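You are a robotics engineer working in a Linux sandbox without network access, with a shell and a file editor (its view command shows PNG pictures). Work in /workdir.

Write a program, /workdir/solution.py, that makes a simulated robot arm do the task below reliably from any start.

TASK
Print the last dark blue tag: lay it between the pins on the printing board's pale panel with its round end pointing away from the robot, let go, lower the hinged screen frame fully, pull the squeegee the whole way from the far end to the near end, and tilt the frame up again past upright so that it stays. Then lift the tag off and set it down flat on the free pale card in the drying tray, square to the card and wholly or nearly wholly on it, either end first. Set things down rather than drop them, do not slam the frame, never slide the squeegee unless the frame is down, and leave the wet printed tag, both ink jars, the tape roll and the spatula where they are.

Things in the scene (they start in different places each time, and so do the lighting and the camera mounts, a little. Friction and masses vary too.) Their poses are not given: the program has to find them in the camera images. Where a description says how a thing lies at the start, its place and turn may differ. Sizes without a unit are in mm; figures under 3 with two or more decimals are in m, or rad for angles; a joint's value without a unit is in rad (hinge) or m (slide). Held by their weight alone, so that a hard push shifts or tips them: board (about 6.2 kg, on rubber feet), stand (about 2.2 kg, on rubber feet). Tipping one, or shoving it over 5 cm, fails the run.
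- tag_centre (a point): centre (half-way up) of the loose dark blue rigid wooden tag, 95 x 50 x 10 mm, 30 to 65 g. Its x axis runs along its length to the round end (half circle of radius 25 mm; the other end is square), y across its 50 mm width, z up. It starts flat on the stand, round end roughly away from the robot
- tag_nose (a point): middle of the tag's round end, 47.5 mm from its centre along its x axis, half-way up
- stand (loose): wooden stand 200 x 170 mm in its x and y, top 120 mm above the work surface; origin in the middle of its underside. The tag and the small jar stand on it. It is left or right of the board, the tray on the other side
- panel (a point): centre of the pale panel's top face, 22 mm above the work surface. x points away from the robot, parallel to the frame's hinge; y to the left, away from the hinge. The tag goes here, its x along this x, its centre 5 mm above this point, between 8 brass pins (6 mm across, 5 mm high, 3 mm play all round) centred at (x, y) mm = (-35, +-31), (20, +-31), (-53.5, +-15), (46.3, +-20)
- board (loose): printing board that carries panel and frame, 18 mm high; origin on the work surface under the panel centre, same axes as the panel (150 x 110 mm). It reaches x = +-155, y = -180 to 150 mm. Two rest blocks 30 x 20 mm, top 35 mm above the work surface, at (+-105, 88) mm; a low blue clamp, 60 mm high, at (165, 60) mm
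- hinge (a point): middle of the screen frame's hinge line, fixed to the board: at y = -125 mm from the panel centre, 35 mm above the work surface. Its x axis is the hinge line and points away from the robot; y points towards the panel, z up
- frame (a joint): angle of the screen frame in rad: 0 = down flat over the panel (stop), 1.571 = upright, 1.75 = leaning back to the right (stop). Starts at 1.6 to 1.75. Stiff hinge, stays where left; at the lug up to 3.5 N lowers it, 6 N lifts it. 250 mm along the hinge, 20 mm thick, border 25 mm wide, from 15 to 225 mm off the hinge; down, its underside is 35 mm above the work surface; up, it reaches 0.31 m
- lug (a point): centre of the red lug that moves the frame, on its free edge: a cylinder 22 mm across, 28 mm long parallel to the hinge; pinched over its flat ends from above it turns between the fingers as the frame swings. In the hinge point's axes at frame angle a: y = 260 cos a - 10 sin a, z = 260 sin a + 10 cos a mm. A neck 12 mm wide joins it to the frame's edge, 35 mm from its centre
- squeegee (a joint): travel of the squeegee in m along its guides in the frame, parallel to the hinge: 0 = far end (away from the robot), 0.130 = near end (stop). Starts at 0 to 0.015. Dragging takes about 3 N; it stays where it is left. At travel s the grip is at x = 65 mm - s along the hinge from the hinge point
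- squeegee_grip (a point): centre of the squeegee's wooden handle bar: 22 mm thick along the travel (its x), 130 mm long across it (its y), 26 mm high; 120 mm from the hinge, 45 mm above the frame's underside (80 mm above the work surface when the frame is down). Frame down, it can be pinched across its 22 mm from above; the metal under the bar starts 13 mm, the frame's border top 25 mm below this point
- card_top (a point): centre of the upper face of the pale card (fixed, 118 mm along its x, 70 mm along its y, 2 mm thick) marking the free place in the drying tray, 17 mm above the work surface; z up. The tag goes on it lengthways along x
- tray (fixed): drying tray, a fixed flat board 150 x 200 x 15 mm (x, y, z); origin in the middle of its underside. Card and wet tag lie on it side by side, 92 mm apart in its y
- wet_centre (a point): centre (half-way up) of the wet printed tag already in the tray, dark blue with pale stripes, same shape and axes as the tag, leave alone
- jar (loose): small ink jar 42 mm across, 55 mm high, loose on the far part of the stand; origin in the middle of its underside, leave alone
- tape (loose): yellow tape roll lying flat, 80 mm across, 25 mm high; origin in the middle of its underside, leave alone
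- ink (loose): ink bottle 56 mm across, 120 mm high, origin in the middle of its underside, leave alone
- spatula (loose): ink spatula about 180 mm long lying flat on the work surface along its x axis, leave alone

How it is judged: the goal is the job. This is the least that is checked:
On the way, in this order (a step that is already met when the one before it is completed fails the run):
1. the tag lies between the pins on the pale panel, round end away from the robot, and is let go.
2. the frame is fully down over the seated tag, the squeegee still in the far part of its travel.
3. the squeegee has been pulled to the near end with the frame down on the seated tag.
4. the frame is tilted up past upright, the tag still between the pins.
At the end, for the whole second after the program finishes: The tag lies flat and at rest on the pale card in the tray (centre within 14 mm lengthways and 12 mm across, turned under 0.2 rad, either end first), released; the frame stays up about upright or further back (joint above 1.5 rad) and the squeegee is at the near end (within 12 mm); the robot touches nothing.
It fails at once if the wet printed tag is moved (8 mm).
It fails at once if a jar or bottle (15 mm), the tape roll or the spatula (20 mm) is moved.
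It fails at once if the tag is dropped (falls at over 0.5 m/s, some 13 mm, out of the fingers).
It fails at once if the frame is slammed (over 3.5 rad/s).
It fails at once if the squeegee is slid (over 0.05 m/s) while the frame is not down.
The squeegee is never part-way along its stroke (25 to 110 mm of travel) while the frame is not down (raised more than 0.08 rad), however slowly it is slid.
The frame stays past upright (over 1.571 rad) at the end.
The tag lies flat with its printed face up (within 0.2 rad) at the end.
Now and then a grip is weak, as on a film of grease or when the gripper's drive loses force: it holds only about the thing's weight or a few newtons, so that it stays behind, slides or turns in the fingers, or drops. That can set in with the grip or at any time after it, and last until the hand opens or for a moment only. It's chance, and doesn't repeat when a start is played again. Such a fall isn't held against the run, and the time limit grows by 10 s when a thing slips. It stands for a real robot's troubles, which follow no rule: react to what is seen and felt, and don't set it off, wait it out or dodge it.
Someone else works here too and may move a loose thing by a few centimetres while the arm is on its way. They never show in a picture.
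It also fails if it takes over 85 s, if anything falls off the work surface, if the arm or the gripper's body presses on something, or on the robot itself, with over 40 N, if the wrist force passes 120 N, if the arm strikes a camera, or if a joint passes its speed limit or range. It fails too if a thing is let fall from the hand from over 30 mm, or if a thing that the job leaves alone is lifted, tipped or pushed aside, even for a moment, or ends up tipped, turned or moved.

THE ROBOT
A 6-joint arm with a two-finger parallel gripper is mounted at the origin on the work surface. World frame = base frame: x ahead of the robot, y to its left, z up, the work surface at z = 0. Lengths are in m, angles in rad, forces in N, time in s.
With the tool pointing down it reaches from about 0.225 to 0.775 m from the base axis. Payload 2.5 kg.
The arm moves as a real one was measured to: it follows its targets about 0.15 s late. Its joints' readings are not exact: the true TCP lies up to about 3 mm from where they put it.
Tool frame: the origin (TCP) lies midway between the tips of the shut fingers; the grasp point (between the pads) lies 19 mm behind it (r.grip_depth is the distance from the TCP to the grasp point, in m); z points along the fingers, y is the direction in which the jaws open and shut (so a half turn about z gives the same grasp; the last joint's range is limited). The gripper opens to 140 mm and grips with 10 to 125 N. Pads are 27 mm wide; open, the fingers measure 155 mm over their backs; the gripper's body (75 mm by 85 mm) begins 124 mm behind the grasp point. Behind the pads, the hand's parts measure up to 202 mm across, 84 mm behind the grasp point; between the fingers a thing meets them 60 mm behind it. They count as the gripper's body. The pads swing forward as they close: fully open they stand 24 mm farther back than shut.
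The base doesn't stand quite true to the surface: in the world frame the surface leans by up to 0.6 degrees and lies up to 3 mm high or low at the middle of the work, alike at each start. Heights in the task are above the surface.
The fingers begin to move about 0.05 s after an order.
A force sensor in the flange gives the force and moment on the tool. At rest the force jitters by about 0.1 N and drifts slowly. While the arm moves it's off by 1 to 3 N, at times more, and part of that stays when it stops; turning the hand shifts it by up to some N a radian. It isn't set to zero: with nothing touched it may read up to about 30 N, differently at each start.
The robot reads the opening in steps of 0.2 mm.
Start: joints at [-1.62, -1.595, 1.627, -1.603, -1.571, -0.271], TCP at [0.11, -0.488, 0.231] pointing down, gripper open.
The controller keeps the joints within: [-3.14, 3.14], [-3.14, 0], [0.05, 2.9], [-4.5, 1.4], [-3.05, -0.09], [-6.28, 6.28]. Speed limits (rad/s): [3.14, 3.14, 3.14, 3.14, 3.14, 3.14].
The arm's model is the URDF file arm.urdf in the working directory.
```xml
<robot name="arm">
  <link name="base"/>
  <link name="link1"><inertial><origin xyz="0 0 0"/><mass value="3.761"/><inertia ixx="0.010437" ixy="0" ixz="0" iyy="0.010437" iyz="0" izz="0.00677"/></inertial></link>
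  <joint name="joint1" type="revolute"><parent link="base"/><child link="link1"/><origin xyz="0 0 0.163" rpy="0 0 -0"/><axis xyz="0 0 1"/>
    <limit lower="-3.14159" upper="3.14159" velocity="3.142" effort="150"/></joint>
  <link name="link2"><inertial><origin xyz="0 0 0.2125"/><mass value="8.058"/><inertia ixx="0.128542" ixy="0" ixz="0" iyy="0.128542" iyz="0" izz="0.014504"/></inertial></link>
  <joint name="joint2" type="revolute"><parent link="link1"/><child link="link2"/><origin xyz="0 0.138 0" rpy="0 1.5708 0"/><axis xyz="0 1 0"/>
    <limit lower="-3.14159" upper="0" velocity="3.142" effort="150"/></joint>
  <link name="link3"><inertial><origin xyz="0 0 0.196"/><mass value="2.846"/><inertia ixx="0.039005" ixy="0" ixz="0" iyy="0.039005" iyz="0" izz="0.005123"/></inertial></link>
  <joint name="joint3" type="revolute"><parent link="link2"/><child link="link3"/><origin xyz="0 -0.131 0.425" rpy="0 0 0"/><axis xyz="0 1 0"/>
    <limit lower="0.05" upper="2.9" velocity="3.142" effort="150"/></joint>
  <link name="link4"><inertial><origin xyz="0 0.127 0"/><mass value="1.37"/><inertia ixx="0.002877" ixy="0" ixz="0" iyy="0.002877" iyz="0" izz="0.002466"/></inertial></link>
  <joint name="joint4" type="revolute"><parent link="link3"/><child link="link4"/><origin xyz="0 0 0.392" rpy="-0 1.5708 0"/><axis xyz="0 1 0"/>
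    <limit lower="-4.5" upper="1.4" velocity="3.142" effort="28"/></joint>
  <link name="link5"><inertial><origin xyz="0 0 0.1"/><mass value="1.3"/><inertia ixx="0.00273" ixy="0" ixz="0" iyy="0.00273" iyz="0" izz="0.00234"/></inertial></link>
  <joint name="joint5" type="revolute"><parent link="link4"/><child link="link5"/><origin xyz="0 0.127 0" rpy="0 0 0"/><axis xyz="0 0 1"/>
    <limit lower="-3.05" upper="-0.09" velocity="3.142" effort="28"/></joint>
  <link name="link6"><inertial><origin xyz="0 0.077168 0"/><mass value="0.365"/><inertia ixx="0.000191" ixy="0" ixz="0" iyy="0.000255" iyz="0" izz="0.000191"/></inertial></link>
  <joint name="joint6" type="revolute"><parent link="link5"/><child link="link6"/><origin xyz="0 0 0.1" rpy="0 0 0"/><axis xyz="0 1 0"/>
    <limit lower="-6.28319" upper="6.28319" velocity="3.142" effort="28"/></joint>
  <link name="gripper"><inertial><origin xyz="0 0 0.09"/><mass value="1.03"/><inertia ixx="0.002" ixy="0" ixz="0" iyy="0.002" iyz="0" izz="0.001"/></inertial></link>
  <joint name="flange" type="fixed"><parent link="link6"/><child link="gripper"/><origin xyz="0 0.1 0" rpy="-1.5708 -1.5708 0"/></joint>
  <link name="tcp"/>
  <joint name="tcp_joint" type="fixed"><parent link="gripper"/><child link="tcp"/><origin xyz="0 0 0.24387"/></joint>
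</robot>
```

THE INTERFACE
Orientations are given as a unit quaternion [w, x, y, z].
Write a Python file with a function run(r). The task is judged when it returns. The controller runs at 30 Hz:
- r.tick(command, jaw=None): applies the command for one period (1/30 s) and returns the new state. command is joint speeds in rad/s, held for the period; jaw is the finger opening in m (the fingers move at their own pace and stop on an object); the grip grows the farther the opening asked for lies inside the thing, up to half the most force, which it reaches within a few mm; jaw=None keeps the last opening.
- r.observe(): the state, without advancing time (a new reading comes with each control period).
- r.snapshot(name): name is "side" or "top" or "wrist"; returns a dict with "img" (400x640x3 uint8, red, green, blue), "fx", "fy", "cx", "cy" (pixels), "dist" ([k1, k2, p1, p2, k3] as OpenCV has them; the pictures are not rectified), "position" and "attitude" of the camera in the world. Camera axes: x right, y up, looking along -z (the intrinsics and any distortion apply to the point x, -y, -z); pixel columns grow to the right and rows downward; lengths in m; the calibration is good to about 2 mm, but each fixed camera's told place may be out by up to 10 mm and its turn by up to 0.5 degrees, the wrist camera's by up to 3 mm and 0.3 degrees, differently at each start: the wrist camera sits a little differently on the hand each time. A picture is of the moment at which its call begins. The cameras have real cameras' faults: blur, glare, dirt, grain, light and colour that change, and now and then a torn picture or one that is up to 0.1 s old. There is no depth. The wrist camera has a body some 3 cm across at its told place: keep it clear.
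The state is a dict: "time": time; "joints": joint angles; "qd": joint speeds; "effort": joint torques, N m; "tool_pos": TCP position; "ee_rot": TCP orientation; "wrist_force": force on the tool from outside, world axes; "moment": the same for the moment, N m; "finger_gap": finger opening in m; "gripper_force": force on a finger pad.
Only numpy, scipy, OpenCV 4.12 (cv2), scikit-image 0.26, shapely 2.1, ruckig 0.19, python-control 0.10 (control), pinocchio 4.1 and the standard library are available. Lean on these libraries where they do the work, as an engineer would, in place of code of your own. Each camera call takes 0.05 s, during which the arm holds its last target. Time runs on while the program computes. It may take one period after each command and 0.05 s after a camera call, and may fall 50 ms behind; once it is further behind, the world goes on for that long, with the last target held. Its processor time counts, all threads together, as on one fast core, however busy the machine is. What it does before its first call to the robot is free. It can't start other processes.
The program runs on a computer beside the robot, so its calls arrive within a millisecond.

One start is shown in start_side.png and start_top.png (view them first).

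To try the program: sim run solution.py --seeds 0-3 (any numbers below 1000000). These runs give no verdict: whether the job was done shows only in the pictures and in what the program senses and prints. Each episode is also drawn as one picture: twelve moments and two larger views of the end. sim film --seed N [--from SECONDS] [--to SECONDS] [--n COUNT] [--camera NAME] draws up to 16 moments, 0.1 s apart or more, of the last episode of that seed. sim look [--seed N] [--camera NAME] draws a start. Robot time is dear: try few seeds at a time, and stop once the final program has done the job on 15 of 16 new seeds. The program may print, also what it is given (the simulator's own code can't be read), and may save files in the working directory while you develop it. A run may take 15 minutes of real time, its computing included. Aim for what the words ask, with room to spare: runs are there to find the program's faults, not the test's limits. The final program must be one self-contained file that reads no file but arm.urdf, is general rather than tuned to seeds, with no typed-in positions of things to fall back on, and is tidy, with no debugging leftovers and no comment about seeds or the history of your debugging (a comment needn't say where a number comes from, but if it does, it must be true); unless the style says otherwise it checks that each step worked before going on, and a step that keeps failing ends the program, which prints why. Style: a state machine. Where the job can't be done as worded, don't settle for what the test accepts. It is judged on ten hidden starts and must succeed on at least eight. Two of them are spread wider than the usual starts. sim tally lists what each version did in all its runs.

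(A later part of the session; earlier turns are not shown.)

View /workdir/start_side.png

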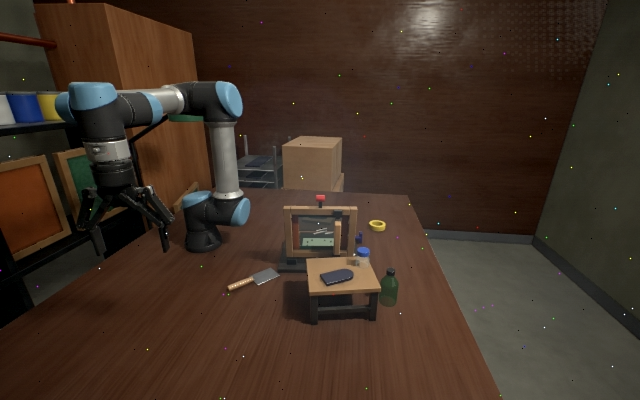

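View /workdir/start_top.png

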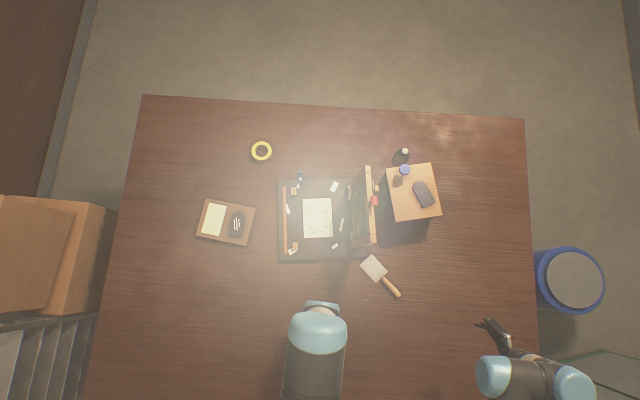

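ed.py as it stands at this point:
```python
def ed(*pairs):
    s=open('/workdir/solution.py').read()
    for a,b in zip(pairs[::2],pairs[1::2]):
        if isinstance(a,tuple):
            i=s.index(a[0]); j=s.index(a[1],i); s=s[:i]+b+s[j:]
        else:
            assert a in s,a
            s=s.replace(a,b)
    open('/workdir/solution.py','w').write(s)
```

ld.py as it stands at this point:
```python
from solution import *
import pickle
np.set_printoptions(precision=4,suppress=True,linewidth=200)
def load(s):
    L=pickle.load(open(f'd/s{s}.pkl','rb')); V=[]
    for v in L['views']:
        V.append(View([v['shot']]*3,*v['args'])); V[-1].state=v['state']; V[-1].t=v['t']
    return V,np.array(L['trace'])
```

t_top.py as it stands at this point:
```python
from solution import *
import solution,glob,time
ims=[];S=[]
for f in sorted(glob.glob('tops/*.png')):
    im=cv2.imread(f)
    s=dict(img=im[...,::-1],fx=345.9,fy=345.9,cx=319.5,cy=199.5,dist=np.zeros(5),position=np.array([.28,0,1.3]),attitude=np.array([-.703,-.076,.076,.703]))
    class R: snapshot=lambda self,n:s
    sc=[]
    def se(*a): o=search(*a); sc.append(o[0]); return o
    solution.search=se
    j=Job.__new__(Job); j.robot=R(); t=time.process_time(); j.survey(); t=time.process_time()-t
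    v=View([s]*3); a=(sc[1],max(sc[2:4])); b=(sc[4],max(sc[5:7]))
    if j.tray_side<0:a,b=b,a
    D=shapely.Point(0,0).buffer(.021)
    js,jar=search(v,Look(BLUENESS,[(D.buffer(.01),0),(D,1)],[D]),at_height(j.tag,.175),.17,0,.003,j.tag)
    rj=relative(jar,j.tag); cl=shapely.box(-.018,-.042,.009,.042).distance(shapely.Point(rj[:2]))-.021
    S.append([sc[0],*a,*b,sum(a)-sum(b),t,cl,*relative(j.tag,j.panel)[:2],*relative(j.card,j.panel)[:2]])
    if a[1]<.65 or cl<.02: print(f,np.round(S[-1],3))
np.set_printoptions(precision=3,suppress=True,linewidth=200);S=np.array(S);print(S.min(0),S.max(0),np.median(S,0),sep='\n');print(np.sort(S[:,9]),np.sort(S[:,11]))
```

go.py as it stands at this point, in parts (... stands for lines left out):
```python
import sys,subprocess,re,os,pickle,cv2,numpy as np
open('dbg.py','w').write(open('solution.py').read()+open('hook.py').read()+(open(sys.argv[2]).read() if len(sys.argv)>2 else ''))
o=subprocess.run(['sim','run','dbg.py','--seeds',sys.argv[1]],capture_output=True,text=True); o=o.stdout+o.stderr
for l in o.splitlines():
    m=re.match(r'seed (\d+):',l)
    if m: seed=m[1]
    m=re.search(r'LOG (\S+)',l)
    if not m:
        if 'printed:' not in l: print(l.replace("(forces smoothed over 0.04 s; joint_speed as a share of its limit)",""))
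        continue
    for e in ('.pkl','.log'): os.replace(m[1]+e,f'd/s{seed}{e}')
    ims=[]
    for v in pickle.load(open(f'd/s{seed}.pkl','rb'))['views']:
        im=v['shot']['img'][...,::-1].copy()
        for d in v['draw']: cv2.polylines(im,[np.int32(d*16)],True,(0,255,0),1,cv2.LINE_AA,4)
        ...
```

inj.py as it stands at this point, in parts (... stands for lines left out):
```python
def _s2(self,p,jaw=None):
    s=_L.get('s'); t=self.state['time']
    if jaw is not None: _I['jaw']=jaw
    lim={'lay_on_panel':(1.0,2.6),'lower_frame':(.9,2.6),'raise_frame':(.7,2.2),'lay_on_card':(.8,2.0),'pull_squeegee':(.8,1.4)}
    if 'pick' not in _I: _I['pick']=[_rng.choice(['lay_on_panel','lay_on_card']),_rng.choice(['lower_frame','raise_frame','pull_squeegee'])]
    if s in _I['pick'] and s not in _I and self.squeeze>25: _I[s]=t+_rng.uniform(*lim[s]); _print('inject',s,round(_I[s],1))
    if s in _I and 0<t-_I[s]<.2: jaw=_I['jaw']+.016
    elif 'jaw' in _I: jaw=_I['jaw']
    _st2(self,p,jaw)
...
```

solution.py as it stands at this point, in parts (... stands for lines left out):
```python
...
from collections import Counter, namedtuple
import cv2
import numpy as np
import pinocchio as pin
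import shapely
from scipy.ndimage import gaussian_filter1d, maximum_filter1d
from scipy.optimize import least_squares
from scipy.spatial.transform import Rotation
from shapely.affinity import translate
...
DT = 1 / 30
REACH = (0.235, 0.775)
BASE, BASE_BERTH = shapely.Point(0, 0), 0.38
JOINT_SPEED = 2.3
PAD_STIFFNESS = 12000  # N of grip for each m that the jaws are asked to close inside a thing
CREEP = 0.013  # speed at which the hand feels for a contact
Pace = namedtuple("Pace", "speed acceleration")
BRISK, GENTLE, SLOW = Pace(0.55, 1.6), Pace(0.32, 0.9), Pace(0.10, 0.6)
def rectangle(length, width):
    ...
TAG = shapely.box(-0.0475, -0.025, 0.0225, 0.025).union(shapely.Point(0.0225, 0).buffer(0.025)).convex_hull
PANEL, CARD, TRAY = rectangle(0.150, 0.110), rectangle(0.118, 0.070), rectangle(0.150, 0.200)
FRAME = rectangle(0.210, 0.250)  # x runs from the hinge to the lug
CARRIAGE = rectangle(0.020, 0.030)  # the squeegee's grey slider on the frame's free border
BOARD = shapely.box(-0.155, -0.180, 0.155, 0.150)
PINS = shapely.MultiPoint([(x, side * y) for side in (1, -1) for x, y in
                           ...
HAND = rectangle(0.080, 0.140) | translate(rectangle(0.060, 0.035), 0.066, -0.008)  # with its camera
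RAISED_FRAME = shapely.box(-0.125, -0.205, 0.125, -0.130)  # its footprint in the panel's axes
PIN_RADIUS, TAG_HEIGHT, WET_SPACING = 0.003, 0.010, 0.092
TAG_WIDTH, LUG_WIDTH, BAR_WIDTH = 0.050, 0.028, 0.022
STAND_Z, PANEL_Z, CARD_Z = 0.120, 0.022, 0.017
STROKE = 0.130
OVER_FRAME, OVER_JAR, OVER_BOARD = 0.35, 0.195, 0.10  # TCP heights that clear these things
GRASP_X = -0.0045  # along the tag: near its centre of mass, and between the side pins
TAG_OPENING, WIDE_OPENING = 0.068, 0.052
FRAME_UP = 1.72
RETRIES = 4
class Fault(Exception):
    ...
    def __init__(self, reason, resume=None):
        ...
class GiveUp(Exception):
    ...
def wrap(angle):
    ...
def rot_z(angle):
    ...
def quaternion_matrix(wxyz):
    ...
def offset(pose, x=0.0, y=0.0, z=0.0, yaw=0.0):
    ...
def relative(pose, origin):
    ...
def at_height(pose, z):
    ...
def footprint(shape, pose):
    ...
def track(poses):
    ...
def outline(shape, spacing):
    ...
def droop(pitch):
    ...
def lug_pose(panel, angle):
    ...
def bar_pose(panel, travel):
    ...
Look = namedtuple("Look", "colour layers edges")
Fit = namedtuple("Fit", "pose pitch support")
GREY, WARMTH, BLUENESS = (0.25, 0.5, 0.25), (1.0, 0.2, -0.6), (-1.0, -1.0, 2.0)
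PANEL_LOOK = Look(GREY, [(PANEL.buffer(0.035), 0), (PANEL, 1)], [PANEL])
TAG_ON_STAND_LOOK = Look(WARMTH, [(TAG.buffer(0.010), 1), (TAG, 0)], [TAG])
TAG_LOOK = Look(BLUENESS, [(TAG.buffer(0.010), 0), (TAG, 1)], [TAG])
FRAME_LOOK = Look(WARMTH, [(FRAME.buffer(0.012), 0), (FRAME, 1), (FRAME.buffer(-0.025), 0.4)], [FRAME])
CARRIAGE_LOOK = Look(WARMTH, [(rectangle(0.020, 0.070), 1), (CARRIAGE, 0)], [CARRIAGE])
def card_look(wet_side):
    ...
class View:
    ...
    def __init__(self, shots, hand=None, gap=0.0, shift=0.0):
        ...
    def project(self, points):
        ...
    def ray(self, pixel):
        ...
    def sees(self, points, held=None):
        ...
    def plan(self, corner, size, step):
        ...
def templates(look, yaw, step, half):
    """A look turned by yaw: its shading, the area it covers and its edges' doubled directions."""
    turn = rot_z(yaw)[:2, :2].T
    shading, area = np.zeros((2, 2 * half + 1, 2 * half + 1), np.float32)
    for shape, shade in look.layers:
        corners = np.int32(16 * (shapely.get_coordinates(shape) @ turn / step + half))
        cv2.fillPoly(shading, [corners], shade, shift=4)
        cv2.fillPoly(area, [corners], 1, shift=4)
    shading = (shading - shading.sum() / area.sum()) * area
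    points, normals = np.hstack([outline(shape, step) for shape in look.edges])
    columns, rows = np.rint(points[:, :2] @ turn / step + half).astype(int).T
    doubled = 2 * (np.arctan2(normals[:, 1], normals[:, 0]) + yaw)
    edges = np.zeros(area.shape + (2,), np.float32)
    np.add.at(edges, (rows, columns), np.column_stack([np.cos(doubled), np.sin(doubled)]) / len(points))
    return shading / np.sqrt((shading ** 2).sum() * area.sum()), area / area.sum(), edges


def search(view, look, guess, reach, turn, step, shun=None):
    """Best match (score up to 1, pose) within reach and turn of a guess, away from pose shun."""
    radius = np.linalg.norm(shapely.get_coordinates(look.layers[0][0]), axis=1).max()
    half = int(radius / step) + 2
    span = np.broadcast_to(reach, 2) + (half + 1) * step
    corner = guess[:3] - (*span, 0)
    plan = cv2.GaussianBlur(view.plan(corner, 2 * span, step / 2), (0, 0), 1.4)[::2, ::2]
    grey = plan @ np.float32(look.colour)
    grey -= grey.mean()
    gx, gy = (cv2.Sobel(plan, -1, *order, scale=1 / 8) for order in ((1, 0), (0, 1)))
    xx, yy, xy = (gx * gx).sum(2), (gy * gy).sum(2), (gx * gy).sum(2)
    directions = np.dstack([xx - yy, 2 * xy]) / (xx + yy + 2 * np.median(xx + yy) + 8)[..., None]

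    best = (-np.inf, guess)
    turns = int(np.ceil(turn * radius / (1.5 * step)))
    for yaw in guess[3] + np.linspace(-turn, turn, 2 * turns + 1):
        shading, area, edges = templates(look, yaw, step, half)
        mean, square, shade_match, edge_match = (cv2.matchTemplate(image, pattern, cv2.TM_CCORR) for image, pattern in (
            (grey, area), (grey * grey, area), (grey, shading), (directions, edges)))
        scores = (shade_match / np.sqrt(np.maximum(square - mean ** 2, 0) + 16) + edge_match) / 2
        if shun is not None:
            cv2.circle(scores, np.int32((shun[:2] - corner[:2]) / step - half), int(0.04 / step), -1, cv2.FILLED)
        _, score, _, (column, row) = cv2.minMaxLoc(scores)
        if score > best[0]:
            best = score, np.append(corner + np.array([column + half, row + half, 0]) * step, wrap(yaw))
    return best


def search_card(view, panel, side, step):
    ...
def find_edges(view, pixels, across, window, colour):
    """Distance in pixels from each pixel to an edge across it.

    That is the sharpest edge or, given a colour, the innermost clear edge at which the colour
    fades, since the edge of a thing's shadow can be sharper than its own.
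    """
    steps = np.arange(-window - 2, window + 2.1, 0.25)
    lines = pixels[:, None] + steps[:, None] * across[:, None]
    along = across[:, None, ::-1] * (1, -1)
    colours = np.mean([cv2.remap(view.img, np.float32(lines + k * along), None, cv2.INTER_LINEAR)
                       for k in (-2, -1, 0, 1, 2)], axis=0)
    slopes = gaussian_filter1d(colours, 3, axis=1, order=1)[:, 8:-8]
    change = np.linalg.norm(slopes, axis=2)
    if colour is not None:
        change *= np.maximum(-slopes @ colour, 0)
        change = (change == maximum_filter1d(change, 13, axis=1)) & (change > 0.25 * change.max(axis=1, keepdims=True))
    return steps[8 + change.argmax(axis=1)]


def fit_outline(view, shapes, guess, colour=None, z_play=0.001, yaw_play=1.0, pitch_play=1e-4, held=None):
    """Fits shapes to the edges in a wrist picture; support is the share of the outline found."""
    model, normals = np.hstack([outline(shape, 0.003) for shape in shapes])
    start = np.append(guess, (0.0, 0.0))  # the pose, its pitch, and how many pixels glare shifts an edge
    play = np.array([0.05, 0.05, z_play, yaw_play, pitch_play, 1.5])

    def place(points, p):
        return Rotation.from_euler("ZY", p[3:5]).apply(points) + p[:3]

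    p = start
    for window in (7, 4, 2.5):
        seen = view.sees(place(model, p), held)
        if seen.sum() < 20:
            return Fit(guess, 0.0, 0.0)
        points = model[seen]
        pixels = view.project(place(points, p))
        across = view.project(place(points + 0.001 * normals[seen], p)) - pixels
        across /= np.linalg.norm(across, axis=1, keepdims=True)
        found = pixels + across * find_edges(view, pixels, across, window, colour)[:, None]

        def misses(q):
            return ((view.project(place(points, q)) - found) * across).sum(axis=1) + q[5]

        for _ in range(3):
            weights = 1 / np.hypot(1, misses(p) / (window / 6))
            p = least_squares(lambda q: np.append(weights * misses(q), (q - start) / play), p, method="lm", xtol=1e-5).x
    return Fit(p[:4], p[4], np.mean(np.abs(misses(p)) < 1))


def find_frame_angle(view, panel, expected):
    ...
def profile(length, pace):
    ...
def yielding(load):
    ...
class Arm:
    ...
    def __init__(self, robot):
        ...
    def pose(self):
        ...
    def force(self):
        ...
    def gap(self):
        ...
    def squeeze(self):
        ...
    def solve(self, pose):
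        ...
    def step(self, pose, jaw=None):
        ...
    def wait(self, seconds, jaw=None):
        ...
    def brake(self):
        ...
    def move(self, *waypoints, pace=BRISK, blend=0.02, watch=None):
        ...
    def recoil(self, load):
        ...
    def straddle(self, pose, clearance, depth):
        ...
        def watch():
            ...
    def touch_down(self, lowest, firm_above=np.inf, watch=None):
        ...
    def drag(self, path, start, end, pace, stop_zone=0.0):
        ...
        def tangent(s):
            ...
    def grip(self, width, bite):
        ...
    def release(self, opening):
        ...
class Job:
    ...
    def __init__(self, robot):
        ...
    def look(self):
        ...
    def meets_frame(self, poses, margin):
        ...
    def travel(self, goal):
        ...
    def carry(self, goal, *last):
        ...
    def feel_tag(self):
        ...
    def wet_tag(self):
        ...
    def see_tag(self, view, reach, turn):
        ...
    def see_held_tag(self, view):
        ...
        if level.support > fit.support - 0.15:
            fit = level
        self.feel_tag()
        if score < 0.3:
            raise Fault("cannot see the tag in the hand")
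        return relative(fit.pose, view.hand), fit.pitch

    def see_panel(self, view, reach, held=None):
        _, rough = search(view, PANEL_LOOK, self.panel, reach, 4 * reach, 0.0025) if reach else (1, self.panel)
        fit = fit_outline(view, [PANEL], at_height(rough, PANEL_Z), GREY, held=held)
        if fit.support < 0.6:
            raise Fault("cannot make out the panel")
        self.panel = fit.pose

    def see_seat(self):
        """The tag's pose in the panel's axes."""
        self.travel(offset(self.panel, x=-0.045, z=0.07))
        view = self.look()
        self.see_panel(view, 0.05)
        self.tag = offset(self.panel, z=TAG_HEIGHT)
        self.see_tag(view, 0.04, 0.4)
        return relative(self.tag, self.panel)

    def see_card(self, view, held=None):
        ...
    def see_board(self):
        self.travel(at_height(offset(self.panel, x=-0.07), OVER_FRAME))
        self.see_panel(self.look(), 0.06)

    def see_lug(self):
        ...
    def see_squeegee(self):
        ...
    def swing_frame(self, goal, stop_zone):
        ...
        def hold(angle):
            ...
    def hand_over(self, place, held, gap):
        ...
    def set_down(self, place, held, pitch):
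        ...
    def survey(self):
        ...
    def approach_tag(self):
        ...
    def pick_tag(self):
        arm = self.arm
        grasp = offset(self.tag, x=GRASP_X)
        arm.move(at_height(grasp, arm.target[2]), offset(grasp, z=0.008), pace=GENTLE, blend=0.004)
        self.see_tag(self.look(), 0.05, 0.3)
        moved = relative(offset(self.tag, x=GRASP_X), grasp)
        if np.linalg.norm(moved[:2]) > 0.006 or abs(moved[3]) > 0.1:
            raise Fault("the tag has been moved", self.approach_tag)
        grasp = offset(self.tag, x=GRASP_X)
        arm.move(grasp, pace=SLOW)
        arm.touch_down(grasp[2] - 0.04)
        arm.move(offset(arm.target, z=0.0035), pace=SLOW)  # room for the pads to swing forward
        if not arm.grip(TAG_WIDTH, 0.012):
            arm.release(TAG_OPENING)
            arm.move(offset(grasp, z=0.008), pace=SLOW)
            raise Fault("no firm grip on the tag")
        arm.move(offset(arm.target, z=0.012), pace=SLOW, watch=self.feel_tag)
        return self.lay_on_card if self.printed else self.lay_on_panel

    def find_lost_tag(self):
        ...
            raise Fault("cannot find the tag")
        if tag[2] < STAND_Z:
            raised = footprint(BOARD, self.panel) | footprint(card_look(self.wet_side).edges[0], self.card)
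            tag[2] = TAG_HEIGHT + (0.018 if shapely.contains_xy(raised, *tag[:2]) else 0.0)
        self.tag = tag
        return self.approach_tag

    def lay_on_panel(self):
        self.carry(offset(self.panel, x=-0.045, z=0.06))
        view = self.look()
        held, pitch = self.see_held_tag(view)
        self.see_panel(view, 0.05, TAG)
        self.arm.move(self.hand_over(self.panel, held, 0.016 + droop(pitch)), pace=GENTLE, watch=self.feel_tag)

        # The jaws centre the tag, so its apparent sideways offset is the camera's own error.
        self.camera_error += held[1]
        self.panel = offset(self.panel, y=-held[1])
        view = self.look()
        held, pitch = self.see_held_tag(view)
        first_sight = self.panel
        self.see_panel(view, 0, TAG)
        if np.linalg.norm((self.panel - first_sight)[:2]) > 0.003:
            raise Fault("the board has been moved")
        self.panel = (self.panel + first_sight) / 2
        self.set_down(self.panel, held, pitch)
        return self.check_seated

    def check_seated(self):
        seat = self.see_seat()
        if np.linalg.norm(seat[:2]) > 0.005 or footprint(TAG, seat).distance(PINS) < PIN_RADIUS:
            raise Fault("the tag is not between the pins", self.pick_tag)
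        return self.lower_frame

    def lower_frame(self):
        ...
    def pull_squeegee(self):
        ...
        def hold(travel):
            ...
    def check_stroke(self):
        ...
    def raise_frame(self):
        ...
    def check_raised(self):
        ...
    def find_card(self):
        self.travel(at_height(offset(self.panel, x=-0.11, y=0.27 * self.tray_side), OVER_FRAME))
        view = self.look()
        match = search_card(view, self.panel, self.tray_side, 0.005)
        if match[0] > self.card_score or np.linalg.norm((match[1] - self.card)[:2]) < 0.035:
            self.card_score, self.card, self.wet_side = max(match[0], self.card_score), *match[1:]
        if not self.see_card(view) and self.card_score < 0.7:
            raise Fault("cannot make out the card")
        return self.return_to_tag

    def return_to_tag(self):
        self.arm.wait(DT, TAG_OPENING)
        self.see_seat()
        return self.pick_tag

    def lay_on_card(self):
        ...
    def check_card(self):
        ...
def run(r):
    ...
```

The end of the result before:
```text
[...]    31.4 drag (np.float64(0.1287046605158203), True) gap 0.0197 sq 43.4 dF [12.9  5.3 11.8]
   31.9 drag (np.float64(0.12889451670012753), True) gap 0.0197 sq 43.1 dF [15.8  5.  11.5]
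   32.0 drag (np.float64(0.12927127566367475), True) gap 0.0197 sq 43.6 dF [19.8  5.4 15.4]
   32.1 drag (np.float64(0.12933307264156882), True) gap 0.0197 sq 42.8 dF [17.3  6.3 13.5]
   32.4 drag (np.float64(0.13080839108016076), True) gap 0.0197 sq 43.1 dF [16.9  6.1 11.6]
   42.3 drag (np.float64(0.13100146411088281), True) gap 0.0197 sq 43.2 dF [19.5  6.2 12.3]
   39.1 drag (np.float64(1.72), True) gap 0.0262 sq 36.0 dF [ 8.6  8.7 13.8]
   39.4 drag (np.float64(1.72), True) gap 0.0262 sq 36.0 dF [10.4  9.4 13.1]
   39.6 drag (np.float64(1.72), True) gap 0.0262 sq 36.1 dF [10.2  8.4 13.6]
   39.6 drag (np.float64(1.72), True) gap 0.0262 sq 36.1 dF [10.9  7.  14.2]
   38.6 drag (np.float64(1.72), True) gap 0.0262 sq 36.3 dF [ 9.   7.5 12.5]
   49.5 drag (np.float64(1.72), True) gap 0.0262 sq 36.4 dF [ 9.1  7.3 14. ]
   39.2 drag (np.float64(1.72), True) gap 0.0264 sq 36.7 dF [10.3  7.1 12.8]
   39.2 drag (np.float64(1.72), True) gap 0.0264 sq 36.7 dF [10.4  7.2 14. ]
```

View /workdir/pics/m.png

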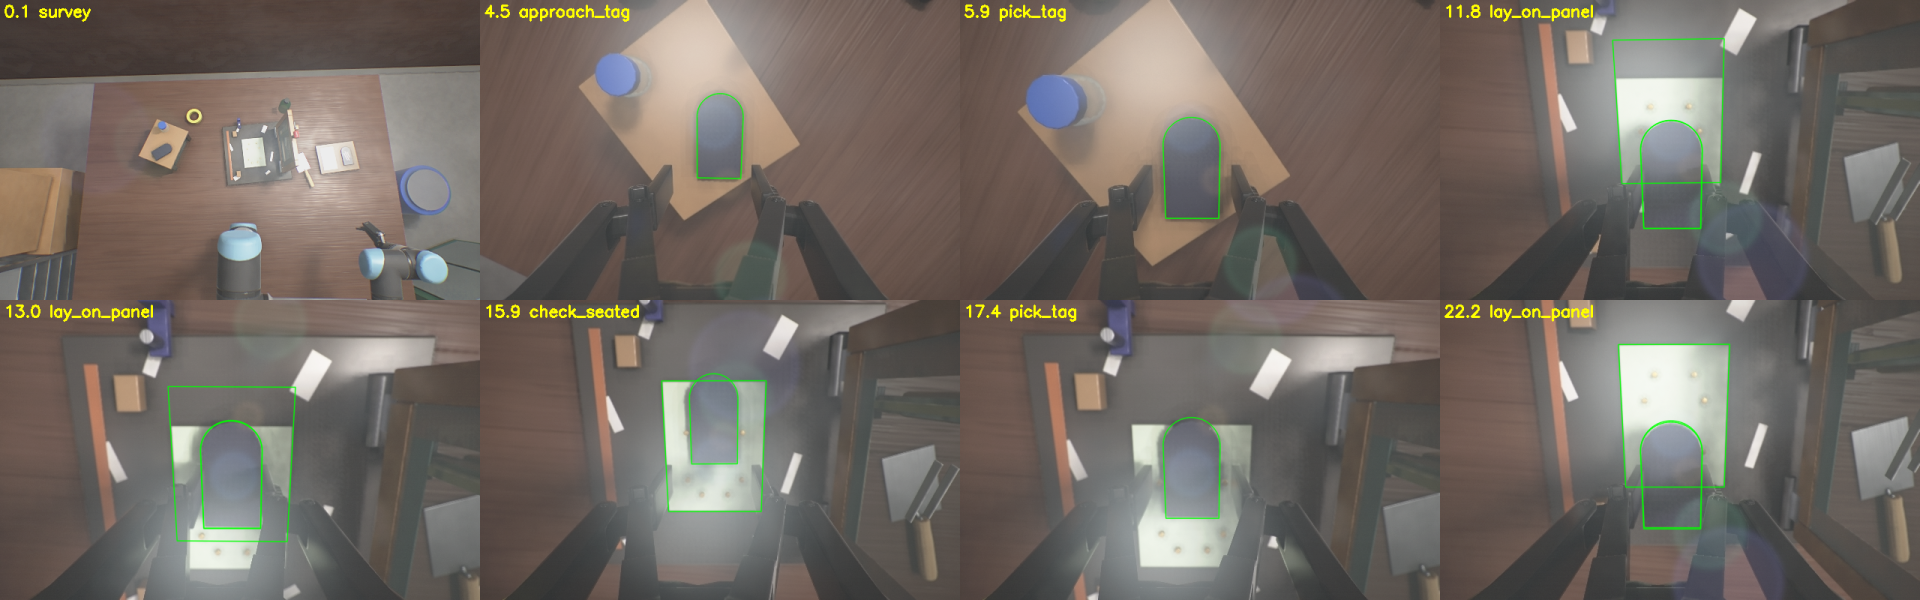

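```bash
cd /workdir; python3 - <<'E'
from ed import ed
ed("    shading = (shading - shading.sum() / area.sum()) * area\n","",
"    return shading / np.sqrt((shading ** 2).sum() * area.sum()), area / area.sum(), edges","    return shading, area, edges",
("def search(view","    radius ="),'''def correlate(image, pattern):
    return cv2.matchTemplate(image, pattern, cv2.TM_CCORR)


def shade_match(grey, seen, shading, area):
    """Normalised correlation of a picture with a shading, over the part of its area that is seen."""
    count = np.maximum(correlate(seen, area), 0.25 * area.sum())
    mean, square, shade_mean, shade_square, product = (correlate(seen * image, pattern) / count for image, pattern in (
        (grey, area), (grey ** 2, area), (1, shading), (1, shading ** 2), (grey, shading)))
    spread = (np.abs(square - mean ** 2) + 16) * (np.abs(shade_square - shade_mean ** 2) + 0.002)
    return (product - mean * shade_mean) / np.sqrt(spread)


def search(view, look, guess, reach, turn, step, shun=None, held=None):
    """Best match (score up to 1, pose) within reach and turn of a guess.

    It keeps away from the pose shun, and given a held shape it ignores what the hand hides.
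    """
''',
'''
    best = (-np.inf, guess)
''','''    seen = np.ones_like(grey)
    if held is not None:
        rows, columns = np.indices(grey.shape).reshape(2, -1)
        seen.flat = view.sees(corner + step * np.column_stack([columns, rows, 0 * rows]), held)
        directions *= seen[..., None]

    best = (-np.inf, guess)
''',
("        mean, square, shade_match, edge_match","        if shun is"),"        scores = (shade_match(grey, seen, shading, area) + correlate(directions, edges)) / 2\n",
"to an edge across it.\n","to an edge across it, and the edge's contrast.\n",
"    change = np.linalg.norm(slopes, axis=2)\n","    change = contrast = np.linalg.norm(slopes, axis=2) / 0.25\n",
"change *= np.maximum","change = contrast * np.maximum",
"    return steps[8 + change.argmax(axis=1)]","    chosen = change.argmax(axis=1)\n    return steps[8 + chosen], contrast[np.arange(len(pixels)), chosen]",
"        found = pixels + across * find_edges(view, pixels, across, window, colour)[:, None]","        distances, contrasts = find_edges(view, pixels, across, window, colour)\n        found = pixels + across * distances[:, None]",
"np.mean(np.abs(misses(p)) < 1))","np.mean((np.abs(misses(p)) < 1) & (contrasts > contrast)))",
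"pitch_play=1e-4, held=None","pitch_play=1e-4, held=None, contrast=2",
("    def see_panel","    def see_seat"),'''    def see_panel(self, view, held=None):
        score, rough = search(view, PANEL_LOOK, at_height(self.panel, PANEL_Z), 0.065, 0.15, 0.0025, held=held)
        fit = fit_outline(view, [PANEL], rough, GREY, held=held, contrast=8)
        if fit.support < 0.75:
            if score > 0.45:
                self.panel = rough
            raise Fault("cannot make out the panel")
        self.panel = fit.pose

''',"see_panel(view, 0.05, TAG)","see_panel(view, TAG)","see_panel(view, 0, TAG)","see_panel(view, TAG)","see_panel(view, 0.05)","see_panel(view)","see_panel(self.look(), 0.06)","see_panel(self.look())")
E
cat > t3.py <<'E'
from ld import *
import re,glob,time
rng=np.random.default_rng(0);O=[]
for f in sorted(glob.glob('d/s*.log')):
    s=f[3:-4]; V,T=load(s); L=open(f).read()
    P=np.array(re.search(r"check_seated\n.*\n.*?\] \[(.*?)\]",L)[1].split(),float)
    for v in V:
        if v.state in('lay_on_panel','check_seated','return_to_tag'):
            h=TAG if v.state=='lay_on_panel' else None; t=time.process_time()
            sc,r=search(v,PANEL_LOOK,at_height(P+rng.uniform(-1,1,4)*(.05,.05,0,.08),.022),.065,.15,.0025,held=h); F=fit_outline(v,[PANEL],r,GREY,held=h,contrast=8); t=time.process_time()-t
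            W=fit_outline(v,[PANEL],offset(r,x=.03),GREY,held=h,contrast=8)
            O.append([sc,F.support,np.linalg.norm((F.pose-P)[:2]),W.support,t])
            if F.support<.9 or O[-1][2]>.004: print(s,v.state,np.array(O[-1]))
O=np.array(O);print(len(O),O.min(0),O.max(0))
E
python3 t3.py; python3 t_top.py | head -8; grep -B3 -A1 "CARD.*sup 0.4" d/s*.log | cut -c1-110
```

```text
92 [0.5508 0.9    0.     0.2872 0.1086] [0.8162 1.     0.0029 0.8182 0.1259]
tops/102.png [ 0.883  0.884  0.645  0.632  0.475  0.423  0.501  0.177  0.034  0.427
 -0.065 -0.369]
tops/111.png [ 0.892  0.886  0.772  0.753  0.462  0.444  0.461  0.013 -0.061  0.348
 -0.018 -0.38 ]
tops/132.png [ 0.9    0.908  0.54   0.482  0.43   0.536  0.612  0.03  -0.134 -0.412
 -0.082  0.294]
tops/167.png [ 0.883  0.865  0.585  0.602  0.518  0.329  0.497  0.057  0.019  0.368
 -0.017 -0.39 ]
d/s102.log-   fit ['CARD'] [ 0.5086 -0.4621  0.0148  0.0943] pitch 0.000 sup 0.71 rel [ 0.0417 -0.001  -0.0613
d/s102.log-   66.2 touch_down None gap 0.0464 sq 62.0 dF [0.8 1.9 8.8]
d/s102.log-66.6 check_card
d/s102.log:   fit ['CARD'] [ 0.5077 -0.463   0.0141  0.093 ] pitch -0.000 sup 0.43 rel [ 0.0439 -0.0008 -0.080
d/s102.log-   search ['TAG_LOOK'] 0.9 [ 0.5086 -0.4621  0.0248  0.0943]
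```

```bash
cd /workdir; python3 - <<'E'
from ed import ed
ed("fit.support < 0.75","fit.support < 0.8")
E
sed -n '1,55p;/^class Job/,$p' solution.py; awk 'length>120' solution.py; python3 -m pyflakes solution.py
```

```text
"""Screen-prints the blank tag and lays it in the drying tray.

A pose is an array (x, y, z, yaw). A thing's pose is that of the middle of its top face. The
hand always points down; its yaw is the direction of its x axis, where the wrist camera sits.
Job holds the states of the state machine and run() steps through them.
"""
from collections import Counter, namedtuple

import cv2
import numpy as np
import pinocchio as pin
import shapely
from scipy.ndimage import gaussian_filter1d, maximum_filter1d
from scipy.optimize import least_squares
from scipy.spatial.transform import Rotation
from shapely.affinity import translate

cv2.setNumThreads(1)

DT = 1 / 30
REACH = (0.235, 0.775)
BASE, BASE_BERTH = shapely.Point(0, 0), 0.38
JOINT_SPEED = 2.3
PAD_STIFFNESS = 12000  # N of grip for each m that the jaws are asked to close inside a thing
CREEP = 0.013  # speed at which the hand feels for a contact
Pace = namedtuple("Pace", "speed acceleration")
BRISK, GENTLE, SLOW = Pace(0.55, 1.6), Pace(0.32, 0.9), Pace(0.10, 0.6)


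def rectangle(length, width):
    return shapely.box(-length / 2, -width / 2, length / 2, width / 2)


TAG = shapely.box(-0.0475, -0.025, 0.0225, 0.025).union(shapely.Point(0.0225, 0).buffer(0.025)).convex_hull
PANEL, CARD, TRAY = rectangle(0.150, 0.110), rectangle(0.118, 0.070), rectangle(0.150, 0.200)
FRAME = rectangle(0.210, 0.250)  # x runs from the hinge to the lug
CARRIAGE = rectangle(0.020, 0.030)  # the squeegee's grey slider on the frame's free border
BOARD = shapely.box(-0.155, -0.180, 0.155, 0.150)
PINS = shapely.MultiPoint([(x, side * y) for side in (1, -1) for x, y in
                           ((-0.035, 0.031), (0.020, 0.031), (-0.0535, 0.015), (0.0463, 0.020))])
HAND = rectangle(0.080, 0.140) | translate(rectangle(0.060, 0.035), 0.066, -0.008)  # with its camera
RAISED_FRAME = shapely.box(-0.125, -0.205, 0.125, -0.130)  # its footprint in the panel's axes
PIN_RADIUS, TAG_HEIGHT, WET_SPACING = 0.003, 0.010, 0.092
TAG_WIDTH, LUG_WIDTH, BAR_WIDTH = 0.050, 0.028, 0.022
STAND_Z, PANEL_Z, CARD_Z = 0.120, 0.022, 0.017
STROKE = 0.130

OVER_FRAME, OVER_JAR, OVER_BOARD = 0.35, 0.195, 0.10  # TCP heights that clear these things
GRASP_X = -0.0045  # along the tag: near its centre of mass, and between the side pins
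TAG_OPENING, WIDE_OPENING = 0.068, 0.052
FRAME_UP = 1.72
RETRIES = 4


class Fault(Exception):
class Job:
    """Each state does one step, checks it, and returns the next state or raises a Fault."""

    def __init__(self, robot):
        self.robot, self.arm = robot, Arm(robot)
        self.panel = self.card = self.tag = self.tag_on_stand = None
        self.tray_side = self.wet_side = None
        self.card_score = 0.0
        self.frame_angle = FRAME_UP
        self.lug_shift = 0.0  # along the hinge, from where the panel's pose puts the lug
        self.camera_error = 0.0  # of the wrist camera's told place, along the jaws
        self.printed = False

    # ---- helpers

    def look(self):
        arm = self.arm
        arm.wait(0.33)
        shots = [self.robot.snapshot("wrist") for _ in range(3)]
        return View(shots, arm.pose, arm.gap, rot_z(arm.pose[3]) @ (0, -self.camera_error, 0))

    def meets_frame(self, poses, margin):
        return track(poses).distance(footprint(RAISED_FRAME, self.panel)) < margin

    def travel(self, goal):
        """Takes the empty hand up, across and down to goal: round the base and over the frame."""
        route = [self.arm.target, goal]
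        nearest = np.array(shapely.shortest_line(track(route), BASE).coords[0])
        radius = np.linalg.norm(nearest)
        if radius + 0.05 < min(BASE_BERTH, *(np.linalg.norm(pose[:2]) for pose in route)):
            route.insert(1, np.append(nearest * BASE_BERTH / radius, np.mean(route, axis=0)[2:]))
        height = max(pose[2] for pose in route)
        if self.frame_angle > 0.05 and track(route).length > 0.05 and self.meets_frame(route, 0.12):
            height = max(height, OVER_FRAME)
        self.arm.move(*(at_height(pose, height) for pose in route), goal)

    def carry(self, goal, *last):
        """Takes the tag to goal without raising it far: round the frame's near end, not over it."""
        here = self.arm.target
        height = OVER_BOARD if self.printed or np.linalg.norm((goal - here)[:2]) < 0.1 else OVER_JAR
        corners = [at_height(here, height)]
        if self.meets_frame([here, goal], 0.09):
            sides = [-0.02 if relative(pose, self.panel)[1] > -0.17 else -0.30 for pose in (here, goal)]
            for x in (-0.245, -0.225, -0.205):
                detour = [at_height(offset(self.panel, x, y), height) for y in sides]
                if track(detour).distance(BASE) > REACH[0] + 0.01:
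                    corners += detour
                    break
            else:
                height = OVER_FRAME
                corners = [at_height(here, height)]
        self.arm.move(*corners, at_height(goal, height), goal, *last, pace=GENTLE, blend=0.025, watch=self.feel_tag)

    def feel_tag(self):
        if self.arm.gap < TAG_WIDTH - 0.008:
            stayed = np.linalg.norm((self.arm.pose - self.tag)[:2]) < 0.02
            if not stayed:
                self.tag = self.arm.pose
            raise Fault("the tag slipped out of the fingers", self.approach_tag if stayed else self.find_lost_tag)

    def wet_tag(self):
        return offset(self.card, y=self.wet_side * WET_SPACING)

    def see_tag(self, view, reach, turn):
        score, rough = search(view, TAG_LOOK, self.tag, reach, turn, 0.002, self.wet_tag())
        fit = fit_outline(view, [TAG], rough, BLUENESS, pitch_play=0.005)
        if score < 0.45 or score + fit.support < 1.0:
            raise Fault("the tag is not where it was", self.find_lost_tag)
        self.tag = fit.pose

    def see_held_tag(self, view):
        """The tag's pose in the hand's axes, and its pitch."""
        guess = offset(view.hand, x=-GRASP_X, z=TAG_HEIGHT)
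        score, rough = search(view, TAG_LOOK, guess, 0.03, 0.0, 0.0015)
        fit = fit_outline(view, [TAG], rough, BLUENESS, z_play=0.002, yaw_play=0.002, pitch_play=0.2)
        level = fit_outline(view, [TAG], rough, BLUENESS, z_play=0.0005, yaw_play=0.002)
        if level.support > fit.support - 0.15:
            fit = level
        self.feel_tag()
        if score < 0.3:
            raise Fault("cannot see the tag in the hand")
        return relative(fit.pose, view.hand), fit.pitch

    def see_panel(self, view, held=None):
        score, rough = search(view, PANEL_LOOK, at_height(self.panel, PANEL_Z), 0.065, 0.15, 0.0025, held=held)
        fit = fit_outline(view, [PANEL], rough, GREY, held=held, contrast=8)
        if fit.support < 0.8:
            if score > 0.45:
                self.panel = rough
            raise Fault("cannot make out the panel")
        self.panel = fit.pose

    def see_seat(self):
        """The tag's pose in the panel's axes."""
        self.travel(offset(self.panel, x=-0.045, z=0.07))
        view = self.look()
        self.see_panel(view)
        self.tag = offset(self.panel, z=TAG_HEIGHT)
        self.see_tag(view, 0.04, 0.4)
        return relative(self.tag, self.panel)

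    def see_card(self, view, held=None):
        fit = fit_outline(view, card_look(self.wet_side).edges, at_height(self.card, CARD_Z), held=held)
        if fit.support > 0.45:
            self.card = fit.pose
        return fit.support > 0.45

    def see_board(self):
        self.travel(at_height(offset(self.panel, x=-0.07), OVER_FRAME))
        self.see_panel(self.look())

    def see_lug(self):
        """Measures the frame's angle from beside the lug's plane of swing, and notices a moved board."""
        for second_look in (False, True):
            if second_look:
                self.see_board()
            if self.frame_angle > 1.55:
                self.travel(at_height(offset(self.panel, x=-0.075, y=-0.19, yaw=np.pi / 2), OVER_FRAME))
            else:
                self.travel(offset(lug_pose(self.panel, self.frame_angle), x=-0.15, y=-0.06, z=0.11, yaw=np.pi / 2))
            view = self.look()
            if self.frame_angle > 1.55 and not second_look:
                panel = fit_outline(view, [PANEL], self.panel, GREY)
                if panel.support < 0.7 or np.linalg.norm((panel.pose - self.panel)[:2]) > 0.012:
                    continue
            angle, miss = find_frame_angle(view, self.panel, self.frame_angle)
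            if np.linalg.norm(miss) < 0.012:
                self.frame_angle = max(angle, 0.005)
                self.lug_shift = miss @ rot_z(self.panel[3])[:, 0]
                return
        raise Fault("cannot find the lug")

    def see_squeegee(self):
        """Checks that the frame is down and returns the squeegee's travel."""
        self.travel(offset(self.panel, x=-0.02, y=-0.03, z=0.14, yaw=np.pi / 2))
        view = self.look()
        expected = offset(self.panel, y=-0.005, z=0.055 - PANEL_Z, yaw=np.pi / 2)
        _, rough = search(view, FRAME_LOOK, expected, 0.05, 0.08, 0.003)
        frame = fit_outline(view, [FRAME], rough, WARMTH, z_play=0.004, pitch_play=0.05)
        if frame.support < 0.5 or abs(frame.pitch) > 0.03:
            raise Fault("the frame is not down", self.lower_frame)
        if np.linalg.norm(frame.pose[:2] - expected[:2]) > 0.012:
            self.panel = at_height(offset(frame.pose, x=0.005, yaw=-np.pi / 2), self.panel[2])
        middle = offset(frame.pose, x=0.092, z=0.005)
        score, carriage = search(view, CARRIAGE_LOOK, middle, (0.075, 0.003 + 0.075 * abs(self.panel[3])), 0.0, 0.001)
        if score < 0.4:
            raise Fault("cannot make out the squeegee")
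        return STROKE / 2 + relative(carriage, middle)[1]

    def swing_frame(self, goal, stop_zone):
        """Takes the frame by its lug to an angle and lets go; returns whether that felt right."""
        arm = self.arm

        def hold(angle):
            return offset(lug_pose(self.panel, angle), z=-0.014, yaw=np.pi / 2)

        start = offset(hold(self.frame_angle), y=-self.lug_shift)
        arm.straddle(start, 0.06 if self.frame_angle > 1.3 else 0.10, 0.030)
        arrived = arm.grip(LUG_WIDTH, 0.003)
        if arrived:
            self.frame_angle, arrived = arm.drag(hold, self.frame_angle, goal, Pace(0.2, 0.4), stop_zone)
            self.lug_shift = relative(arm.pose, self.panel)[0]
        arm.release(WIDE_OPENING)
        return arrived

    def hand_over(self, place, held, gap):
        """The hand's pose that holds the tag's underside a gap above a place."""
        return offset(place, x=-held[0], y=-held[1], z=gap + TAG_HEIGHT - held[2])

    def set_down(self, place, held, pitch):
        """Lowers the tag until it is borne, pressing it level if it has turned, and lets go."""
        arm = self.arm
        arm.move(self.hand_over(place, held, 0.011 + droop(pitch)), pace=SLOW, watch=self.feel_tag)
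        arm.wait(0.1)
        arm.touch_down(place[2] - 0.015, place[2] + 0.003, self.feel_tag)
        arm.release(TAG_OPENING)
        self.tag = offset(place, z=TAG_HEIGHT)

    # ---- states

    def survey(self):
        view = View([self.robot.snapshot("top") for _ in range(3)])
        score, self.panel = search(view, PANEL_LOOK, np.array([np.mean(REACH), 0, PANEL_Z, 0]), 0.28, 0.5, 0.005)
        if score < 0.55:
            raise Fault("cannot find the printing board")
        layouts = []
        for side in (1, -1):
            guess = np.array([np.mean(REACH), self.panel[1] - side * 0.42, STAND_Z + TAG_HEIGHT, 0])
            tag_score, tag = search(view, TAG_ON_STAND_LOOK, guess, (0.27, 0.22), 1.5, 0.004)
            card_score, card, wet_side = search_card(view, self.panel, side, 0.006)
            layouts.append((tag_score + card_score, side, tag, card, wet_side, card_score))
        score, self.tray_side, self.tag, self.card, self.wet_side, self.card_score = max(layouts)
        if score < 1.0:
            raise Fault("cannot find the tag and the tray")
        self.tag_on_stand = self.tag
        return self.approach_tag

    def approach_tag(self):
        if footprint(HAND, relative(self.tag, self.panel)).intersects(RAISED_FRAME) or np.linalg.norm(self.tag[:2]) < 0.21:
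            raise GiveUp("the tag lies where the hand has no room to take it")
        self.arm.wait(DT, TAG_OPENING)
        self.travel(offset(self.tag, x=-0.02, z=0.07))
        self.see_tag(self.look(), 0.07, 0.7)
        return self.pick_tag

    def pick_tag(self):
        arm = self.arm
        grasp = offset(self.tag, x=GRASP_X)
        arm.move(at_height(grasp, arm.target[2]), offset(grasp, z=0.008), pace=GENTLE, blend=0.004)
        self.see_tag(self.look(), 0.05, 0.3)
        moved = relative(offset(self.tag, x=GRASP_X), grasp)
        if np.linalg.norm(moved[:2]) > 0.006 or abs(moved[3]) > 0.1:
            raise Fault("the tag has been moved", self.approach_tag)
        grasp = offset(self.tag, x=GRASP_X)
        arm.move(grasp, pace=SLOW)
        arm.touch_down(grasp[2] - 0.04)
        arm.move(offset(arm.target, z=0.0035), pace=SLOW)  # room for the pads to swing forward
        if not arm.grip(TAG_WIDTH, 0.012):
            arm.release(TAG_OPENING)
            arm.move(offset(grasp, z=0.008), pace=SLOW)
            raise Fault("no firm grip on the tag")
        arm.move(offset(arm.target, z=0.012), pace=SLOW, watch=self.feel_tag)
        return self.lay_on_card if self.printed else self.lay_on_panel

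    def find_lost_tag(self):
        arm = self.arm
        arm.release(TAG_OPENING)
        here = arm.target
        self.travel(at_height(here, OVER_FRAME))
        arm.wait(0.4, 0.14)
        view = self.look()
        places = [(at_height(self.tag, PANEL_Z), 0.22)]
        if not self.printed:
            places.append((self.tag_on_stand, 0.13))
        matches = [search(view, TAG_LOOK, place, reach, np.pi, 0.004, self.wet_tag()) for place, reach in places]
        score, tag = max(matches, key=lambda match: match[0])
        if score < 0.5:
            arm.move(np.append(arm.target[:3], wrap(here[3] + 2)))
            raise Fault("cannot find the tag")
        if tag[2] < STAND_Z:
            raised = footprint(BOARD, self.panel) | footprint(card_look(self.wet_side).edges[0], self.card)
            tag[2] = TAG_HEIGHT + (0.018 if shapely.contains_xy(raised, *tag[:2]) else 0.0)
        self.tag = tag
        return self.approach_tag

    def lay_on_panel(self):
        self.carry(offset(self.panel, x=-0.045, z=0.06))
        view = self.look()
        held, pitch = self.see_held_tag(view)
        self.see_panel(view, TAG)
        self.arm.move(self.hand_over(self.panel, held, 0.016 + droop(pitch)), pace=GENTLE, watch=self.feel_tag)

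        # The jaws centre the tag, so its apparent sideways offset is the camera's own error.
        self.camera_error += held[1]
        self.panel = offset(self.panel, y=-held[1])
        view = self.look()
        held, pitch = self.see_held_tag(view)
        first_sight = self.panel
        self.see_panel(view, TAG)
        if np.linalg.norm((self.panel - first_sight)[:2]) > 0.003:
            raise Fault("the board has been moved")
        self.panel = (self.panel + first_sight) / 2
        self.set_down(self.panel, held, pitch)
        return self.check_seated

    def check_seated(self):
        seat = self.see_seat()
        if np.linalg.norm(seat[:2]) > 0.005 or footprint(TAG, seat).distance(PINS) < PIN_RADIUS:
            raise Fault("the tag is not between the pins", self.pick_tag)
        return self.lower_frame

    def lower_frame(self):
        self.arm.wait(DT, WIDE_OPENING)
        self.see_lug()
        if not self.swing_frame(0.0, 0.012):
            raise Fault("did not feel the frame come down on its stop")
        self.frame_angle = 0.0
        return self.pull_squeegee

    def pull_squeegee(self):
        arm = self.arm

        def hold(travel):
            return offset(bar_pose(self.panel, travel), z=-0.019, yaw=np.pi / 2)

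        travel = min(self.see_squeegee(), STROKE - 0.001)
        arm.straddle(hold(travel), 0.05, 0.025)
        pulled = arm.grip(BAR_WIDTH, 0.004) and arm.drag(hold, travel, STROKE, Pace(0.09, 0.3), 0.010)[1]
        arm.release(WIDE_OPENING)
        if not pulled:
            raise Fault("did not feel the squeegee reach its stop")
        return self.check_stroke

    def check_stroke(self):
        if self.see_squeegee() < STROKE - 0.006:
            raise Fault("the squeegee is short of the near end", self.pull_squeegee)
        self.printed = True
        return self.raise_frame

    def raise_frame(self):
        try:
            self.swing_frame(FRAME_UP, 0.0)
        except Fault as fault:
            raise Fault(fault, self.check_raised) from fault
        return self.check_raised

    def check_raised(self):
        self.see_lug()
        if self.frame_angle < FRAME_UP - 0.07:
            raise Fault("the frame is not past upright", self.raise_frame)
        return self.find_card

    def find_card(self):
        self.travel(at_height(offset(self.panel, x=-0.11, y=0.27 * self.tray_side), OVER_FRAME))
        view = self.look()
        match = search_card(view, self.panel, self.tray_side, 0.005)
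        if match[0] > self.card_score or np.linalg.norm((match[1] - self.card)[:2]) < 0.035:
            self.card_score, self.card, self.wet_side = max(match[0], self.card_score), *match[1:]
        if not self.see_card(view) and self.card_score < 0.7:
            raise Fault("cannot make out the card")
        return self.return_to_tag

    def return_to_tag(self):
        self.arm.wait(DT, TAG_OPENING)
        self.see_seat()
        return self.pick_tag

    def lay_on_card(self):
        self.carry(at_height(offset(self.card, x=-0.135), OVER_BOARD), offset(self.card, x=-0.04, z=0.06))
        view = self.look()
        held, pitch = self.see_held_tag(view)
        self.see_card(view, TAG)
        self.set_down(self.card, held, pitch)
        return self.check_card

    def check_card(self):
        self.travel(offset(self.card, x=-0.045, z=0.08))
        view = self.look()
        self.see_card(view)
        self.see_tag(view, 0.04, 0.4)
        x, y, _, yaw = relative(self.tag, self.card)
        if abs(x) > 0.010 or abs(y) > 0.008 or abs(yaw) > 0.12:
            raise Fault("the tag is not square on the card", self.pick_tag)
        return None


def run(r):
    job = Job(r)
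    state, failures = job.survey, Counter()
    try:
        while state:
            try:
                state = state()
            except Fault as fault:
                job.arm.brake()
                failures[state] += 1
                if failures[state] > RETRIES:
                    raise GiveUp(fault) from fault
                print(f"{state.__name__}: {fault}; trying again")
                state = fault.resume or state
        print("The tag is printed and lies on the card.")
    except GiveUp as reason:
        print(f"Gave up in {state.__name__}: {reason}")
        if footprint(HAND, relative(self.tag, self.panel)).intersects(RAISED_FRAME) or np.linalg.norm(self.tag[:2]) < 0.21:
```

```bash
cd /workdir; python3 - <<'E'
from ed import ed
ed("else -0.30 for","else -0.32 for",
"        if footprint(HAND, relative(self.tag, self.panel)).intersects(RAISED_FRAME) or np.linalg.norm(self.tag[:2]) < 0.21:",
"        hand = footprint(HAND, relative(self.tag, self.panel))\n        if hand.intersects(RAISED_FRAME) or np.linalg.norm(self.tag[:2]) < 0.21:",
("    def find_card","    def return_to_tag"),'''    def find_card(self):
        # Glare can wash the tray out from one viewpoint, so there are several.
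        for x, y in ((-0.11, 0.27), (-0.06, 0.45), (-0.16, 0.38)):
            self.travel(at_height(offset(self.panel, x, y * self.tray_side), OVER_FRAME))
            view = self.look()
            score, card, wet_side = search_card(view, self.panel, self.tray_side, 0.005)
            if score > self.card_score or np.linalg.norm((card - self.card)[:2]) < 0.035:
                self.card_score, self.card, self.wet_side = max(score, self.card_score), card, wet_side
            if self.see_card(view) or score > 0.7:
                return self.return_to_tag
        raise Fault("cannot make out the card")

''',
'''self.pick_tag)
        return self.lower_frame''','''self.pick_tag)
        print(f"The tag is seated, {1000 * np.linalg.norm(seat[:2]):.1f} mm off centre")
        return self.lower_frame''',
'''        if self.see_squeegee() < STROKE - 0.006:
''','''        travel = self.see_squeegee()
        if travel < STROKE - 0.006:
''',"        self.printed = True\n",'''        print(f"The squeegee is pulled to {1000 * travel:.0f} mm")
        self.printed = True
''',"        return self.find_card\n",'''        print(f"The frame is up at {self.frame_angle:.2f} rad")
        return self.find_card
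''',"        return None\n",'''        print(f"Done: the tag lies on the card, {1000 * np.hypot(x, y):.1f} mm off centre, turned {yaw:.2f} rad")
        return None
''','''        print("The tag is printed and lies on the card.")
''',"",
'''support is the share of the outline found."""''','''support is the share of the outline found.

    Each play says how freely that value may leave the guess.
    """''',
"BASE, BASE_BERTH = shapely.Point(0, 0), 0.38","BASE = shapely.Point(0, 0)\nBASE_BERTH = 0.38  # distance at which long moves pass the base")
E
cat > fin.py <<'E'
import sys,subprocess,re,cv2,numpy as np
o=subprocess.run(['sim','run','solution.py','--seeds',sys.argv[1]],capture_output=True,text=True); o=o.stdout+o.stderr
print(o.replace("(forces smoothed over 0.04 s; joint_speed as a share of its limit)",""))
ims=[]
for s,f in re.findall(r'seed (\d+) drawn, picture: (\S+)',o):
    im=cv2.resize(cv2.imread(f)[675:],(960,360),interpolation=cv2.INTER_AREA); cv2.putText(im,s,(5,50),0,1,(0,255,255),2); ims.append(im)
if len(ims)%2: ims.append(ims[0]*0)
cv2.imwrite('pics/m.png',np.vstack([np.hstack(ims[i:i+2]) for i in range(0,len(ims),2)]))
E
sed -i "s/_rng.choice(\['lay_on_panel','lay_on_card'\]),_rng.choice(\['lower_frame','raise_frame','pull_squeegee'\])/'lay_on_card','raise_frame'/; s/'lay_on_card':(.8,2.0)/'lay_on_card':(1.5,2.6)/" inj.py; python3 go.py 14,13,10 inj.py
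```

```text
seed 14: ran (62.79 s, 2.49 s of it while the program computed)
  peaks : {'wrist_N': 24.73, 'joint_speed': 0.61}
    16.1 The tag is seated, 1.1 mm off centre
    seat [-0.0011  0.0003  0.01   -0.0041]
    33.5 The squeegee is pulled to 131 mm
    inject raise_frame 37.0
    39.3 check_raised: the frame is not past upright; trying again
    45.7 The frame is up at 1.68 rad
    frame 1.678
    inject lay_on_card 58.0
    61.4 Done: the tag lies on the card, 1.6 mm off centre, turned -0.00 rad
    card [-0.0016  0.0002  0.0104 -0.0046]
seed 13: ran (74.04 s, 2.91 s of it while the program computed)
  peaks : {'wrist_N': 17.16, 'joint_speed': 0.63}; upsets: ['board was moved 32 mm at 10.9 s']
    17.1 The tag is seated, 0.3 mm off centre
    seat [-0.0003 -0.0001  0.0097 -0.0059]
    34.7 The squeegee is pulled to 131 mm
    inject raise_frame 38.1
    40.4 check_raised: the frame is not past upright; trying again
    46.9 The frame is up at 1.68 rad
    frame 1.680
    inject lay_on_card 58.7
    59.4 lay_on_card: the tag slipped out of the fingers; trying again
    72.7 Done: the tag lies on the card, 1.9 mm off centre, turned -0.00 rad
    card [-0.0018 -0.0007  0.0115 -0.0038]
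seed 10: ran (74.3 s, 2.85 s of it while the program computed)
  peaks : {'wrist_N': 23.02, 'joint_speed': 0.61}
    15.8 The tag is seated, 0.5 mm off centre
    seat [-0.0005 -0.0002  0.0096 -0.0019]
    33.1 The squeegee is pulled to 131 mm
    inject raise_frame 37.2
    39.5 check_raised: the frame is not past upright; trying again
    45.6 The frame is up at 1.69 rad
    frame 1.690
    inject lay_on_card 57.5
    58.0 lay_on_card: the tag slipped out of the fingers; trying again
    66.0 The grip feels weak; gripping again
    73.0 Done: the tag lies on the card, 1.6 mm off centre, turned 0.00 rad
    card [ 0.0016 -0.0004  0.0113  0.0002]
seed 10 drawn, picture: /workdir/pics/film_42_10.png
seed 13 drawn, picture: /workdir/pics/film_42_13.png
seed 14 drawn, picture: /workdir/pics/film_42_14.png
3 run
```

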